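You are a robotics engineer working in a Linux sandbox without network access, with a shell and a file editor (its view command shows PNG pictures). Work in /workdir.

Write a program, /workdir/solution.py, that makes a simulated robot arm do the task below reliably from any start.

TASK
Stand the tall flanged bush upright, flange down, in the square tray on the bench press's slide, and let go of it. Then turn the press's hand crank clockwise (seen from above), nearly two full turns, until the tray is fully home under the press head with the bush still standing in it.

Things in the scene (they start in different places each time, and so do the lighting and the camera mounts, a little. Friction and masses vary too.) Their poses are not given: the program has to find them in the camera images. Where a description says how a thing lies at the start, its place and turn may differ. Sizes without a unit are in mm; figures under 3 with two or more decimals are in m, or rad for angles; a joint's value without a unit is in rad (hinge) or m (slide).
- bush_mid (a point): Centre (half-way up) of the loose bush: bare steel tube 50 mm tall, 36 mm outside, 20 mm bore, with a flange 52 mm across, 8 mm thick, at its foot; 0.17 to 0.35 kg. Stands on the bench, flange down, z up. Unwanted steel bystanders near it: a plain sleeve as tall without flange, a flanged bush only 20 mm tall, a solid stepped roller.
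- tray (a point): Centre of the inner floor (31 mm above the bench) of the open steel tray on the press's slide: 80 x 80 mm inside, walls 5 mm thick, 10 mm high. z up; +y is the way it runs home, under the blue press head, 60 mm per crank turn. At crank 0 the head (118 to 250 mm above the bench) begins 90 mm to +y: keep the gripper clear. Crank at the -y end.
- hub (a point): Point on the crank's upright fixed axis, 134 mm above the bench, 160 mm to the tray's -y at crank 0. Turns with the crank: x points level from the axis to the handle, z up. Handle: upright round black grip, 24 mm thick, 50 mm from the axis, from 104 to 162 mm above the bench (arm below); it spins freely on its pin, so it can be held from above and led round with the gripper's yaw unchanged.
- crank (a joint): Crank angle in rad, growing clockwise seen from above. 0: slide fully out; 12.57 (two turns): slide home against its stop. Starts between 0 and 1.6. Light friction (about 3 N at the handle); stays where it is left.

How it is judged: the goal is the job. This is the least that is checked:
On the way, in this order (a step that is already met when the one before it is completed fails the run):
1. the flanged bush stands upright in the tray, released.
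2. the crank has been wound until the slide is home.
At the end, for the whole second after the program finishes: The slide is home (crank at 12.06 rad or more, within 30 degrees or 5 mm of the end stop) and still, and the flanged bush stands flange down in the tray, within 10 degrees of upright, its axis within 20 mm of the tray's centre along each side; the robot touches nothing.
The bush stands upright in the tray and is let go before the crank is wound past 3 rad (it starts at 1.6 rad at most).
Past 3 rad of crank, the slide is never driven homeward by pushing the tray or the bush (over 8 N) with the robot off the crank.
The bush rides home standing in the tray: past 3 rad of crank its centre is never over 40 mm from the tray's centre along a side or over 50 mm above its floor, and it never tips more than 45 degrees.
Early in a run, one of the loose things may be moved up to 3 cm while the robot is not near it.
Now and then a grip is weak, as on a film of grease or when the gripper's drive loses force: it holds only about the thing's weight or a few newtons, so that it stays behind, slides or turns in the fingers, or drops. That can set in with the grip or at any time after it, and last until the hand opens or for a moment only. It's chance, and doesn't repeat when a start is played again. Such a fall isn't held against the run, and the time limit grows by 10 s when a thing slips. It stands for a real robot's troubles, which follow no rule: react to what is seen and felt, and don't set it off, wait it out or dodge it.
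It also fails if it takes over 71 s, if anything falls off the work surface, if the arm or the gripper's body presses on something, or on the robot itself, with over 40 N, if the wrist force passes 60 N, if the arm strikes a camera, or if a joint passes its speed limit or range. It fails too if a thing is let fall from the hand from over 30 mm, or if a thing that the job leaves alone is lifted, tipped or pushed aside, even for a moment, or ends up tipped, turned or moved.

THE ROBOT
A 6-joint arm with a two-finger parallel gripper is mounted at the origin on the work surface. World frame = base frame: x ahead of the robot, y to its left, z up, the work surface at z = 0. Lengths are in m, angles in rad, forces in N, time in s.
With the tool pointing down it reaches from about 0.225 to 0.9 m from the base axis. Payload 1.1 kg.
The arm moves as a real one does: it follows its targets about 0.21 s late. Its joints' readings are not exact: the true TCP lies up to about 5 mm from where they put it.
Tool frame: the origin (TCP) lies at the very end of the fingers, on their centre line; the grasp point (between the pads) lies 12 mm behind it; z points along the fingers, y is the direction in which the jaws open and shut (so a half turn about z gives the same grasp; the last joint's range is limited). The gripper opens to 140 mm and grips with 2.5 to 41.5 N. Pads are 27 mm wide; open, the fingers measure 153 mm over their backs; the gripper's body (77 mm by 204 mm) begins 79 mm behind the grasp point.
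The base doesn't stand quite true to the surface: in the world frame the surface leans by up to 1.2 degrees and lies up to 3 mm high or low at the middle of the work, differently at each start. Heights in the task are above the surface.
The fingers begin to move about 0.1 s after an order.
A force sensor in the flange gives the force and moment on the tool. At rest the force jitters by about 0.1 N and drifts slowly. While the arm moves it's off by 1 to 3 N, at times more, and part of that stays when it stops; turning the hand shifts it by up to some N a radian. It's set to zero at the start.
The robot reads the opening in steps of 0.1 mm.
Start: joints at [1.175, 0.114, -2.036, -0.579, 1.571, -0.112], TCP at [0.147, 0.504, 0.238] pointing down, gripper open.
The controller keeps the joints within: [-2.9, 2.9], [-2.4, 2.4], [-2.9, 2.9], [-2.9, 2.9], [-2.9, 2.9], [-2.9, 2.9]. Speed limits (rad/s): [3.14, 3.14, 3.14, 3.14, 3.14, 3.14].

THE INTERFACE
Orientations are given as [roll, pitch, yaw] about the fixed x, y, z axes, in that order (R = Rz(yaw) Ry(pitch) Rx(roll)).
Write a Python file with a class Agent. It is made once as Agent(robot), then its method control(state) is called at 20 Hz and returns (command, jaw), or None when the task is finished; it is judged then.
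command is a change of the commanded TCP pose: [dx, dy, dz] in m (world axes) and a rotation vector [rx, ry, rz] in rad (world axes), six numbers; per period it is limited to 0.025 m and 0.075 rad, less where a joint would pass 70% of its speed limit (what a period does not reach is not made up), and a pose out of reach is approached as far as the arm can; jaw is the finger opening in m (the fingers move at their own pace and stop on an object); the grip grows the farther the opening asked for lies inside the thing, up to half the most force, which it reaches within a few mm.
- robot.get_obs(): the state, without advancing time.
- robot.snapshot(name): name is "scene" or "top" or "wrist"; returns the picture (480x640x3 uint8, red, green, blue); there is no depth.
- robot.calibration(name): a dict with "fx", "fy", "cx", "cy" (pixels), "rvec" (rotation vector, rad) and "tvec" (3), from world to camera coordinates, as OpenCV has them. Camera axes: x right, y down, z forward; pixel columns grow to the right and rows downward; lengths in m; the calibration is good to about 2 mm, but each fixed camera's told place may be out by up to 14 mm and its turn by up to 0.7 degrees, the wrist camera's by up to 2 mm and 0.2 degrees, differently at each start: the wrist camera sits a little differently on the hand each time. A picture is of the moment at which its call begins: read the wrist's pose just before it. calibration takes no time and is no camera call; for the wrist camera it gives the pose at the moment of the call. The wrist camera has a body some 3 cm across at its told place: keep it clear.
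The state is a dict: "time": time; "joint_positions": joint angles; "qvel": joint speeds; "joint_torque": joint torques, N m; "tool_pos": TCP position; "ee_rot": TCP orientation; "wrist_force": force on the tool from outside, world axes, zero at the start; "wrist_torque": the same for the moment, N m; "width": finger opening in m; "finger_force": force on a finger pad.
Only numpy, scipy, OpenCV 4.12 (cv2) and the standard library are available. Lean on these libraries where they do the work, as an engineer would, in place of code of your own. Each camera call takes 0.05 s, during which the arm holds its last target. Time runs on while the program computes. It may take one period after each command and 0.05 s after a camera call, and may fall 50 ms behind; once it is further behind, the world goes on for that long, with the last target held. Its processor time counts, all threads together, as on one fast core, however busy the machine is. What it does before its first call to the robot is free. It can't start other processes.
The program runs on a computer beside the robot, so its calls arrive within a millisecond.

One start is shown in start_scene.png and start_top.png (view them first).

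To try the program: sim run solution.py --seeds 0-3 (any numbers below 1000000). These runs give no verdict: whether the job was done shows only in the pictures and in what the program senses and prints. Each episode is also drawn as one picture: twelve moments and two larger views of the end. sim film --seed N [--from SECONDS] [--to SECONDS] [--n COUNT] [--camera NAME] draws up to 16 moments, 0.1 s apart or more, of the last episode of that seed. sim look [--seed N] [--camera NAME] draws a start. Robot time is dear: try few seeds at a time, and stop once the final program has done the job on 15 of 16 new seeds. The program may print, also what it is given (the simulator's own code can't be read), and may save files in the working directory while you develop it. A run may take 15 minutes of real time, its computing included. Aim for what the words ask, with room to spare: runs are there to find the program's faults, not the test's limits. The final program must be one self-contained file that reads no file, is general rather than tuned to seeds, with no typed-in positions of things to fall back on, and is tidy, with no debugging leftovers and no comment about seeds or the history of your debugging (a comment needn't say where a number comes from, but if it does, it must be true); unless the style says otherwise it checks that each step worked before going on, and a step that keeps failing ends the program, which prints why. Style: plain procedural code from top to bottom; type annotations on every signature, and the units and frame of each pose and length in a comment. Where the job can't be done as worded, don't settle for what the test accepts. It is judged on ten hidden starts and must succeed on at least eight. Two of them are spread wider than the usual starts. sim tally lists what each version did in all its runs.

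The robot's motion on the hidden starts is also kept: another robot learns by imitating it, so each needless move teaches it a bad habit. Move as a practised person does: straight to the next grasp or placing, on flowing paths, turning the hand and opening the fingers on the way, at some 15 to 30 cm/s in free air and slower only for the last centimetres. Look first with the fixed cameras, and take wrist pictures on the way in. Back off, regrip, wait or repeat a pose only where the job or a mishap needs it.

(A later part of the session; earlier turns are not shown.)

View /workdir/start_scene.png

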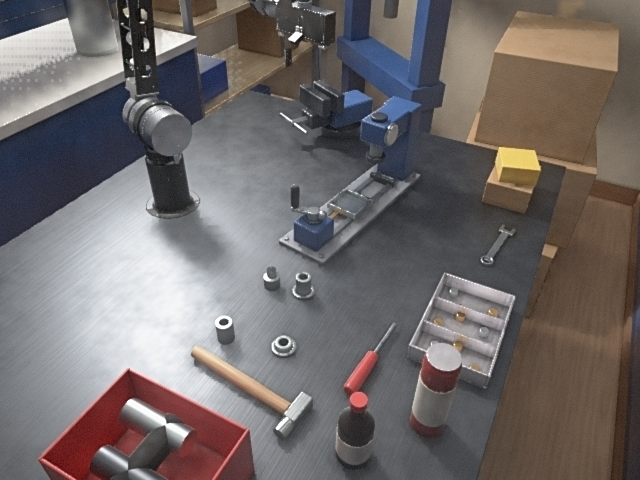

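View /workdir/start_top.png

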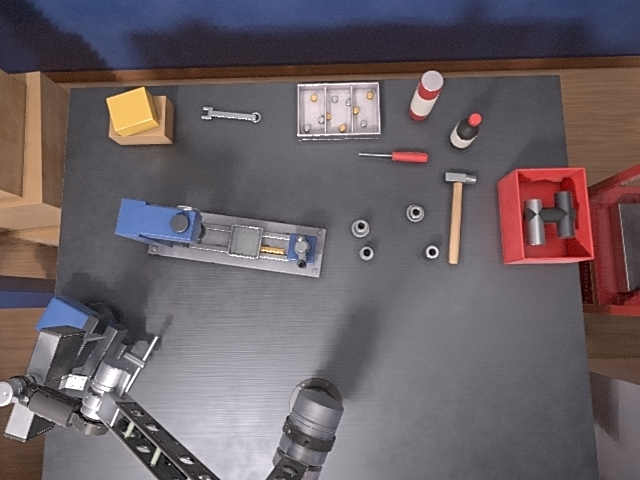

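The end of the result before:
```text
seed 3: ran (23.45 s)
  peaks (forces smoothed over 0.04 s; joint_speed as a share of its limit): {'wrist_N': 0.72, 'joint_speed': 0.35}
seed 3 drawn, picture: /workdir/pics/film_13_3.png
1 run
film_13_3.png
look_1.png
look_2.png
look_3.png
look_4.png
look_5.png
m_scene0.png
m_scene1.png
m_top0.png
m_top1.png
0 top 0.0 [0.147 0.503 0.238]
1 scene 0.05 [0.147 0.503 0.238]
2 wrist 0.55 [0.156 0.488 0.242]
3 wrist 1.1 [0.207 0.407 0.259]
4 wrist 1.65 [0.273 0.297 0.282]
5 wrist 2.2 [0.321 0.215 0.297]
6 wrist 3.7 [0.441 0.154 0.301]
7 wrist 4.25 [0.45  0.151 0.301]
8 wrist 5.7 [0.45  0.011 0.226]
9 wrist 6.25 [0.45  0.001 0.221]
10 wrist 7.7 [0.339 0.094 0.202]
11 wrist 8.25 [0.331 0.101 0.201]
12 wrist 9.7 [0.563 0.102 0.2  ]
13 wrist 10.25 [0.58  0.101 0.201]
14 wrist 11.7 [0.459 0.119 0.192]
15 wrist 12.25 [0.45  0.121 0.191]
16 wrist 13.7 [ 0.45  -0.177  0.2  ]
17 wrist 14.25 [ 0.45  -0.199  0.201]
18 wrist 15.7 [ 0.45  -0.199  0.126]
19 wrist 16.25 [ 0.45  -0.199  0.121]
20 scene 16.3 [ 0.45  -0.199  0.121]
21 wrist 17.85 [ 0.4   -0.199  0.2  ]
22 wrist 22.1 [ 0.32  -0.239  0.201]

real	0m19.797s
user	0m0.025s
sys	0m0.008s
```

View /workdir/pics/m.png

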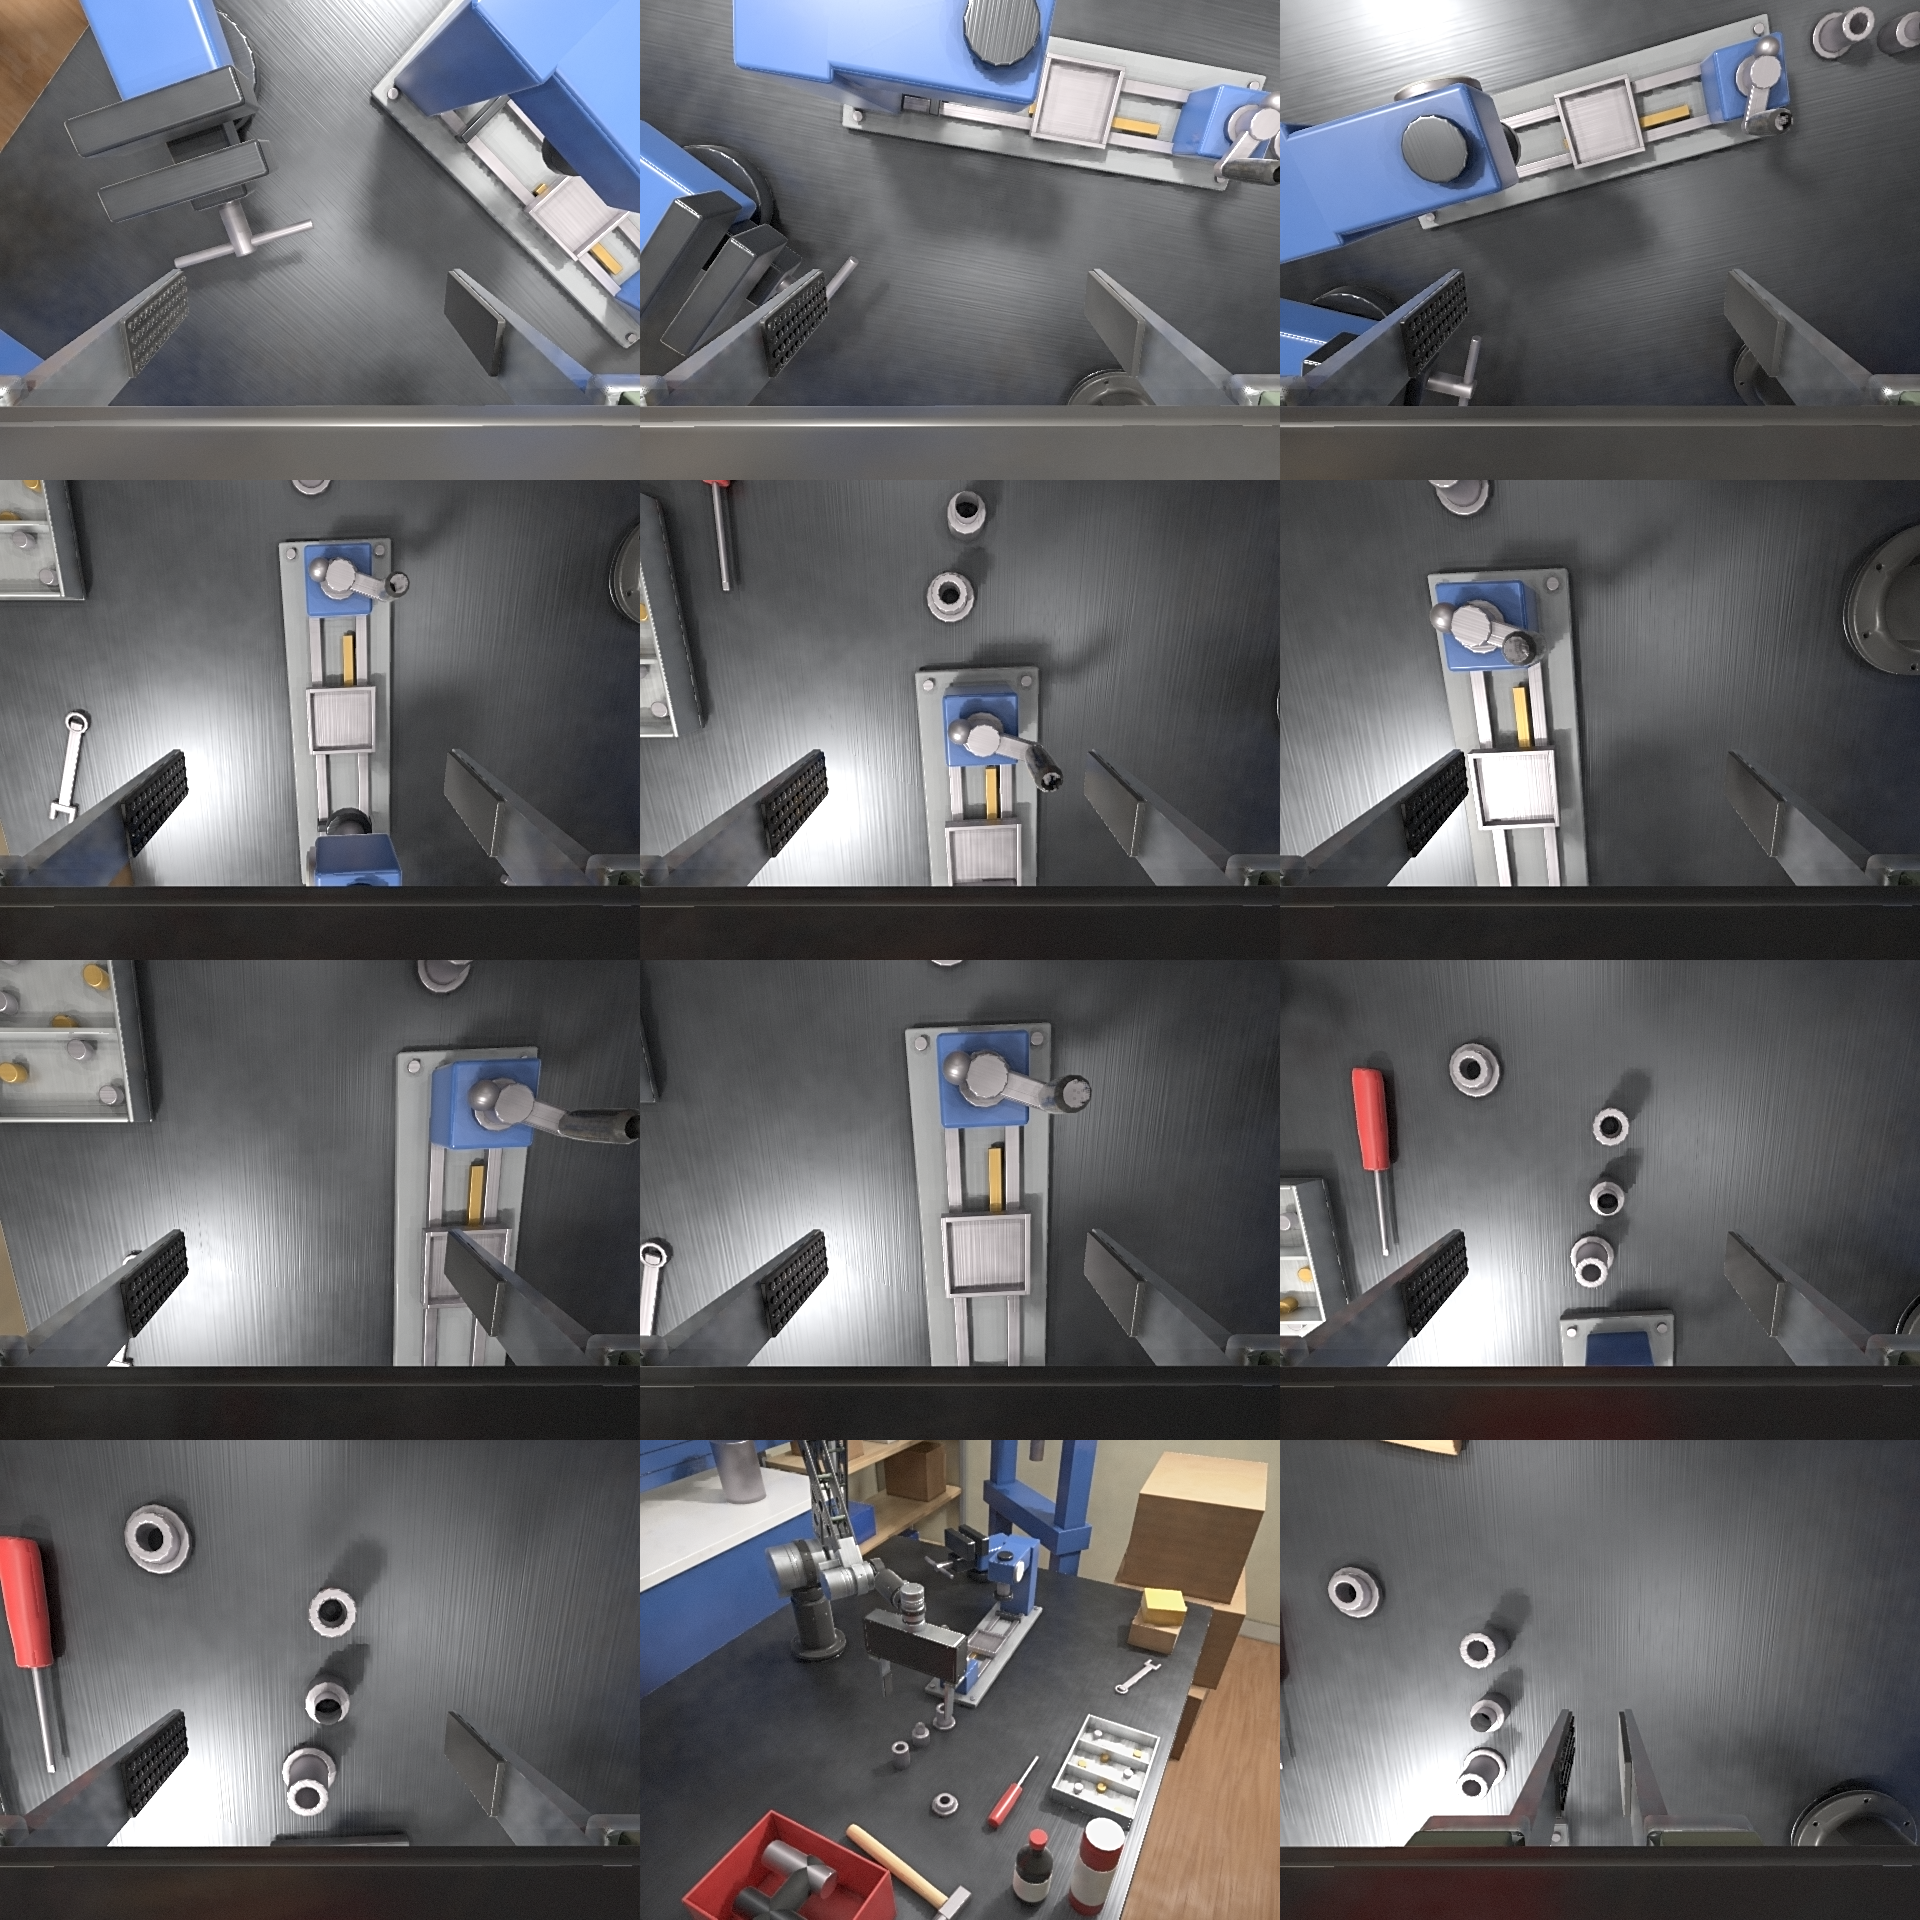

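```bash
cd /workdir; cat > dyn.py <<'E'
import pickle,cv2,numpy as np
np.set_printoptions(precision=4,suppress=True,linewidth=200)
P,L=pickle.load(open('d/s00.pkl','rb'))
t=np.array([l[0]['time'] for l in L]);tc=np.array([l[3] for l in L]);p=np.array([l[0]['tool_pos'] for l in L]);c=np.array([l[1] for l in L])
f=np.array([l[0]['wrist_force'] for l in L])
from scipy.optimize import least_squares
from scipy.signal import lfilter
T=np.arange(0,t[-1],0.005)
C=c[np.clip(np.searchsorted(tc,T+1e-6)-1,0,None)]
def sim(x):
    y=C-C[0]
    for tau in x[1:]:
        a=np.exp(-0.005/abs(tau)); y=lfilter([1-a],[1,-a],y,axis=0)
    return np.stack([np.interp(t-x[0],T,y[:,i]) for i in range(3)],1)+C[0]
for x0 in([0.1,0.1],[.1,.05,.06]):
    r=least_squares(lambda x:(sim(x)-p).ravel(),x0,diff_step=1e-2);print(r.x,np.std(r.fun),abs(r.fun).max())
for i in range(len(t)-100,len(t),2): print(round(t[i],2),c[i],p[i],round(np.hypot(p[i,0]-.35,p[i,1]+.2),4),f[i].round(1),L[i][0]['width'])
for q in P: print(q[1]['tool_pos'],q[1]['ee_rot'],q[1]['joint_positions'],q[1]['wrist_force'].round(1))
for i in (15,13,5,19): cv2.imwrite(f'pics/z{i}.png',cv2.resize(P[i][3][:,:,::-1],None,fx=3,fy=3,interpolation=cv2.INTER_CUBIC))
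E
python3 dyn.py
```

View /workdir/pics/z15.png

View /workdir/pics/z5.png

View /workdir/pics/z13.png

```text
[0.1148 0.1174] 0.0005153124784731128 0.0025336964205586177
[ 0.1129 -0.0038  0.1174] 0.000515316216444497 0.0025336531799217687
17.1 [ 0.4052 -0.2     0.1917] [ 0.4217 -0.1996  0.1677] 0.0717 [-1.7 -2.4 -0.4] 0.060048000000000004
17.2 [ 0.4014 -0.2     0.1978] [ 0.4151 -0.1997  0.1787] 0.0651 [-1.5 -2.4 -0.8] 0.060048000000000004
17.3 [ 0.4 -0.2  0.2] [ 0.4092 -0.1997  0.1882] 0.0592 [-1.9 -3.3 -1. ] 0.060048000000000004
17.4 [ 0.4 -0.2  0.2] [ 0.4047 -0.1995  0.1949] 0.0547 [-2.5 -3.  -0.9] 0.060048000000000004
17.5 [ 0.4 -0.2  0.2] [ 0.4021 -0.1993  0.1982] 0.0521 [-1.9 -3.2 -1. ] 0.060048000000000004
17.6 [ 0.4 -0.2  0.2] [ 0.4008 -0.1991  0.1992] 0.0508 [-1.6 -2.9 -0.8] 0.060048000000000004
17.7 [ 0.4 -0.2  0.2] [ 0.4002 -0.199   0.1995] 0.0502 [-1.3 -2.9 -0.8] 0.060048000000000004
17.8 [ 0.4 -0.2  0.2] [ 0.4    -0.199   0.1997] 0.05 [-1.6 -2.9 -0.6] 0.060048000000000004
17.95 [ 0.3978 -0.1852  0.2   ] [ 0.4001 -0.1991  0.2001] 0.0501 [-1.6 -2.8 -0.7] 0.060048000000000004
18.05 [ 0.3913 -0.1718  0.2   ] [ 0.4003 -0.1975  0.201 ] 0.0503 [-2.  -4.5 -0.8] 0.055296
18.15 [ 0.3811 -0.1608  0.2   ] [ 0.3983 -0.1889  0.2012] 0.0496 [-0.9 -4.7 -0.4] 0.036432
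18.25 [ 0.3681 -0.1534  0.2   ] [ 0.3929 -0.1771  0.201 ] 0.0486 [-1.  -3.  -0.8] 0.025488
18.35 [ 0.3535 -0.1501  0.2   ] [ 0.3843 -0.166   0.2011] 0.0483 [-1.2 -2.4 -0.3] 0.024192
18.45 [ 0.3386 -0.1513  0.2   ] [ 0.373  -0.1576  0.2013] 0.0482 [-1.8 -3.  -0.4] 0.024048
18.55 [ 0.3248 -0.1568  0.2   ] [ 0.36   -0.1523  0.2014] 0.0488 [-0.7 -1.9 -0.7] 0.024048
18.65 [ 0.3131 -0.1662  0.2   ] [ 0.3461 -0.1515  0.2015] 0.0487 [-2.  -2.2 -0.7] 0.024048
18.75 [ 0.3048 -0.1786  0.2   ] [ 0.3325 -0.155   0.2016] 0.0483 [-2.1 -2.4 -1.3] 0.024048
18.85 [ 0.3005 -0.1929  0.2   ] [ 0.3206 -0.1624  0.2015] 0.0477 [-2.6 -2.7 -0.6] 0.024048
18.95 [ 0.3006 -0.2079  0.2   ] [ 0.3114 -0.1728  0.2015] 0.0472 [-1.7 -2.3 -0.6] 0.024048
19.05 [ 0.3052 -0.2221  0.2   ] [ 0.3049 -0.1848  0.2009] 0.0476 [-2.2 -2.2 -0.4] 0.024048
19.15 [ 0.3137 -0.2344  0.2   ] [ 0.3028 -0.1982  0.2007] 0.0473 [-2.2 -2.5 -1.2] 0.024048
19.25 [ 0.3255 -0.2436  0.2   ] [ 0.3056 -0.2126  0.201 ] 0.0461 [-2.4 -3.4  0.3] 0.024048
19.35 [ 0.3395 -0.2489  0.2   ] [ 0.312  -0.2255  0.2009] 0.0458 [-3.1 -3.6 -0.4] 0.024048
19.45 [ 0.3544 -0.2498  0.2   ] [ 0.3215 -0.2359  0.2008] 0.0458 [-2.9 -3.  -0.8] 0.024048
19.55 [ 0.3689 -0.2463  0.2   ] [ 0.3333 -0.2433  0.2007] 0.0464 [-1.2 -3.1 -0.6] 0.024048
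19.65 [ 0.3817 -0.2386  0.2   ] [ 0.3469 -0.2464  0.2006] 0.0465 [-1.8 -3.   0.3] 0.024048
19.75 [ 0.3917 -0.2275  0.2   ] [ 0.3611 -0.2452  0.2006] 0.0465 [-2.  -4.  -0.1] 0.024048
19.85 [ 0.398 -0.214  0.2  ] [ 0.3745 -0.2396  0.2006] 0.0466 [-1.3 -4.  -0.7] 0.024048
19.95 [ 0.4    -0.1992  0.2   ] [ 0.3855 -0.2303  0.2006] 0.0467 [-3.1 -3.3 -0.8] 0.024048
20.05 [ 0.3975 -0.1844  0.2   ] [ 0.3934 -0.2184  0.2005] 0.0472 [-2.3 -3.2 -0.9] 0.024048
20.15 [ 0.3908 -0.1711  0.2   ] [ 0.398  -0.2052  0.2008] 0.0482 [-2.3 -4.2 -0.9] 0.024048
20.25 [ 0.3804 -0.1603  0.2   ] [ 0.3973 -0.1908  0.2007] 0.0482 [-1.4 -4.1 -0.8] 0.024048
20.35 [ 0.3673 -0.1531  0.2   ] [ 0.3925 -0.1774  0.201 ] 0.0482 [-2.  -2.4 -1.2] 0.024048
20.45 [ 0.3527 -0.1501  0.2   ] [ 0.384  -0.166   0.2013] 0.0481 [-1.8 -3.4 -0.8] 0.024048
20.55 [ 0.3378 -0.1515  0.2   ] [ 0.3726 -0.1576  0.2015] 0.0481 [-1.2 -3.6  0.1] 0.024048
20.65 [ 0.324  -0.1573  0.2   ] [ 0.3595 -0.1524  0.2016] 0.0485 [-1.7 -2.7 -0.6] 0.024048
20.75 [ 0.3126 -0.1669  0.2   ] [ 0.3455 -0.1518  0.2017] 0.0484 [-2.3 -3.6 -0.4] 0.024048
20.85 [ 0.3044 -0.1794  0.2   ] [ 0.332  -0.1555  0.2017] 0.0479 [-1.6 -3.2 -0.1] 0.024048
20.95 [ 0.3004 -0.1938  0.2   ] [ 0.3203 -0.1631  0.2017] 0.0474 [-1.5 -2.6  0.1] 0.024048
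21.05 [ 0.3008 -0.2087  0.2   ] [ 0.3112 -0.1737  0.2017] 0.0468 [-2.7 -2.4 -1. ] 0.024048
21.15 [ 0.3055 -0.2229  0.2   ] [ 0.3049 -0.1857  0.201 ] 0.0473 [-2.5 -2.6 -0.2] 0.024048
21.25 [ 0.3143 -0.235   0.2   ] [ 0.303  -0.1992  0.2009] 0.047 [-2.5 -2.5 -0.7] 0.024048
21.35 [ 0.3199 -0.2399  0.2   ] [ 0.306  -0.2136  0.2011] 0.046 [-2.4 -2.7 -1.1] 0.024048
21.45 [ 0.3199 -0.2399  0.2   ] [ 0.3121 -0.2261  0.2009] 0.046 [-2.4 -2.6 -0.1] 0.024048
21.55 [ 0.3199 -0.2399  0.2   ] [ 0.3167 -0.2334  0.2004] 0.0472 [-2.6 -3.  -0.6] 0.024048
21.65 [ 0.3199 -0.2399  0.2   ] [ 0.3187 -0.2365  0.2003] 0.0481 [-2.2 -3.  -0.7] 0.024048
21.75 [ 0.3199 -0.2399  0.2   ] [ 0.3195 -0.2379  0.2007] 0.0486 [-2.3 -2.6 -0.2] 0.024048
21.85 [ 0.3199 -0.2399  0.2   ] [ 0.3199 -0.2385  0.2009] 0.0488 [-1.7 -2.5  0. ] 0.024048
21.95 [ 0.3199 -0.2399  0.2   ] [ 0.3201 -0.2388  0.2009] 0.049 [-2.1 -2.7 -0.1] 0.024048
22.05 [ 0.3199 -0.2399  0.2   ] [ 0.3201 -0.239   0.2009] 0.0491 [-1.9 -2.6 -0.5] 0.024048
[0.1467 0.5033 0.2377] [-3.1413  0.0022  1.287 ] [ 1.175   0.1138 -2.037  -0.5778  1.5708 -0.112 ] [0. 0. 0.]
[0.1467 0.5033 0.2377] [-3.1414  0.0022  1.287 ] [ 1.175   0.1138 -2.037  -0.5778  1.5708 -0.112 ] [ 0.  -0.1  0.2]
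[0.1563 0.4885 0.2417] [-3.1416 -0.0001  1.2047] [ 1.1464  0.0829 -2.0607 -0.5729  1.5708 -0.0583] [0.1 0.4 0. ]
[0.2065 0.4069 0.2591] [-3.1415 -0.0012  0.778 ] [ 0.9723 -0.0717 -2.1635 -0.5222  1.5706  0.1943] [ 0.7 -0.3 -1. ]
[0.2731 0.2973 0.2817] [-3.141  -0.0029  0.2041] [ 0.6824 -0.2352 -2.2286 -0.4255  1.57    0.4783] [-0.7 -1.6 -0.2]
[0.3207 0.2154 0.297 ] [ 3.1412 -0.0015 -0.221 ] [ 0.4398 -0.2981 -2.2267 -0.3588  1.5695  0.6608] [-0.2 -2.  -0.9]
[0.4413 0.1544 0.3005] [ 3.1393 -0.0023 -1.4794] [ 0.2117 -0.0922 -2.0585 -0.393   1.5688  1.6911] [-1.8 -3.  -0.7]
[0.45   0.1508 0.3008] [ 3.1413 -0.0021 -1.569 ] [ 0.2004 -0.0761 -2.0441 -0.3964  1.5688  1.7695] [-2.5 -2.6 -0.4]
[0.4504 0.0107 0.2263] [ 3.1413 -0.0022 -1.5712] [-0.1057 -0.0348 -2.2314 -0.6257  1.5686  1.4654] [-2.2 -2.4  0. ]
[0.4504 0.001  0.2209] [-3.1415 -0.0022 -1.5695] [-0.1274 -0.0261 -2.2407 -0.6442  1.5686  1.4421] [-2.1 -2.5 -0.2]
[0.3388 0.0942 0.2024] [-3.1404 -0.002  -1.5692] [ 0.105  -0.248  -2.4804 -0.6625  1.5686  1.6742] [-2.1 -3.4 -0.5]
[0.3305 0.1005 0.2008] [ 3.1414 -0.0022 -1.5704] [ 0.126  -0.2623 -2.4943 -0.6608  1.5686  1.6965] [-1.8 -3.3 -0.7]
[0.5633 0.1015 0.2   ] [ 3.1408 -0.0022 -1.5692] [ 0.0765  0.2683 -1.9639 -0.6604  1.5686  1.6457] [-2.1 -3.5 -0.2]
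[0.58   0.1008 0.201 ] [-3.1415 -0.0021 -1.5699] [ 0.073   0.2986 -1.9185 -0.6463  1.5687  1.6429] [-2.4 -3.1 -0.7]
[0.4591 0.1194 0.1917] [ 3.1415 -0.0021 -1.5698] [ 0.1314  0.0825 -2.2272 -0.7385  1.5687  1.7012] [-2.3 -3.2 -0.7]
[0.4505 0.1206 0.1907] [ 3.1412 -0.0021 -1.5701] [ 0.1366  0.0671 -2.2477 -0.7433  1.5687  1.7067] [-1.5 -3.1 -0.8]
[ 0.4504 -0.1769  0.2003] [-3.1403 -0.0029 -1.5721] [-0.4949  0.0861 -2.1943 -0.7121  1.5688  1.0772] [-2.4 -3.5 -0.6]
[ 0.4503 -0.1987  0.2008] [ 3.1416 -0.0022 -1.5692] [-0.5341  0.1033 -2.1721 -0.7058  1.5689  1.0351] [-2.1 -2.3 -0.7]
[ 0.4502 -0.1993  0.126 ] [ 3.1408 -0.0018 -1.57  ] [-0.5352  0.2612 -2.2561 -0.9467  1.5689  1.0348] [-0.9 -3.3 -0.6]
[ 0.4504 -0.1994  0.121 ] [-3.1415 -0.0023 -1.57  ] [-0.5352  0.2736 -2.2608 -0.9649  1.5689  1.0348] [-2.  -3.4  0.1]
[ 0.4504 -0.1993  0.1209] [-3.1415 -0.0023 -1.57  ] [-0.5352  0.2737 -2.2608 -0.9649  1.5689  1.0348] [-1.9 -3.4  0.3]
[ 0.3999 -0.199   0.1998] [ 3.1398 -0.0011 -1.5699] [-0.5924  0.0051 -2.2809 -0.7143  1.5689  0.9775] [-1.6 -2.6 -0.6]
[ 0.3202 -0.2391  0.2008] [ 3.1415 -0.0023 -1.5698] [-0.7878 -0.1121 -2.3863 -0.7049  1.5691  0.782 ] [-2.1 -2.6 -0.3]
```

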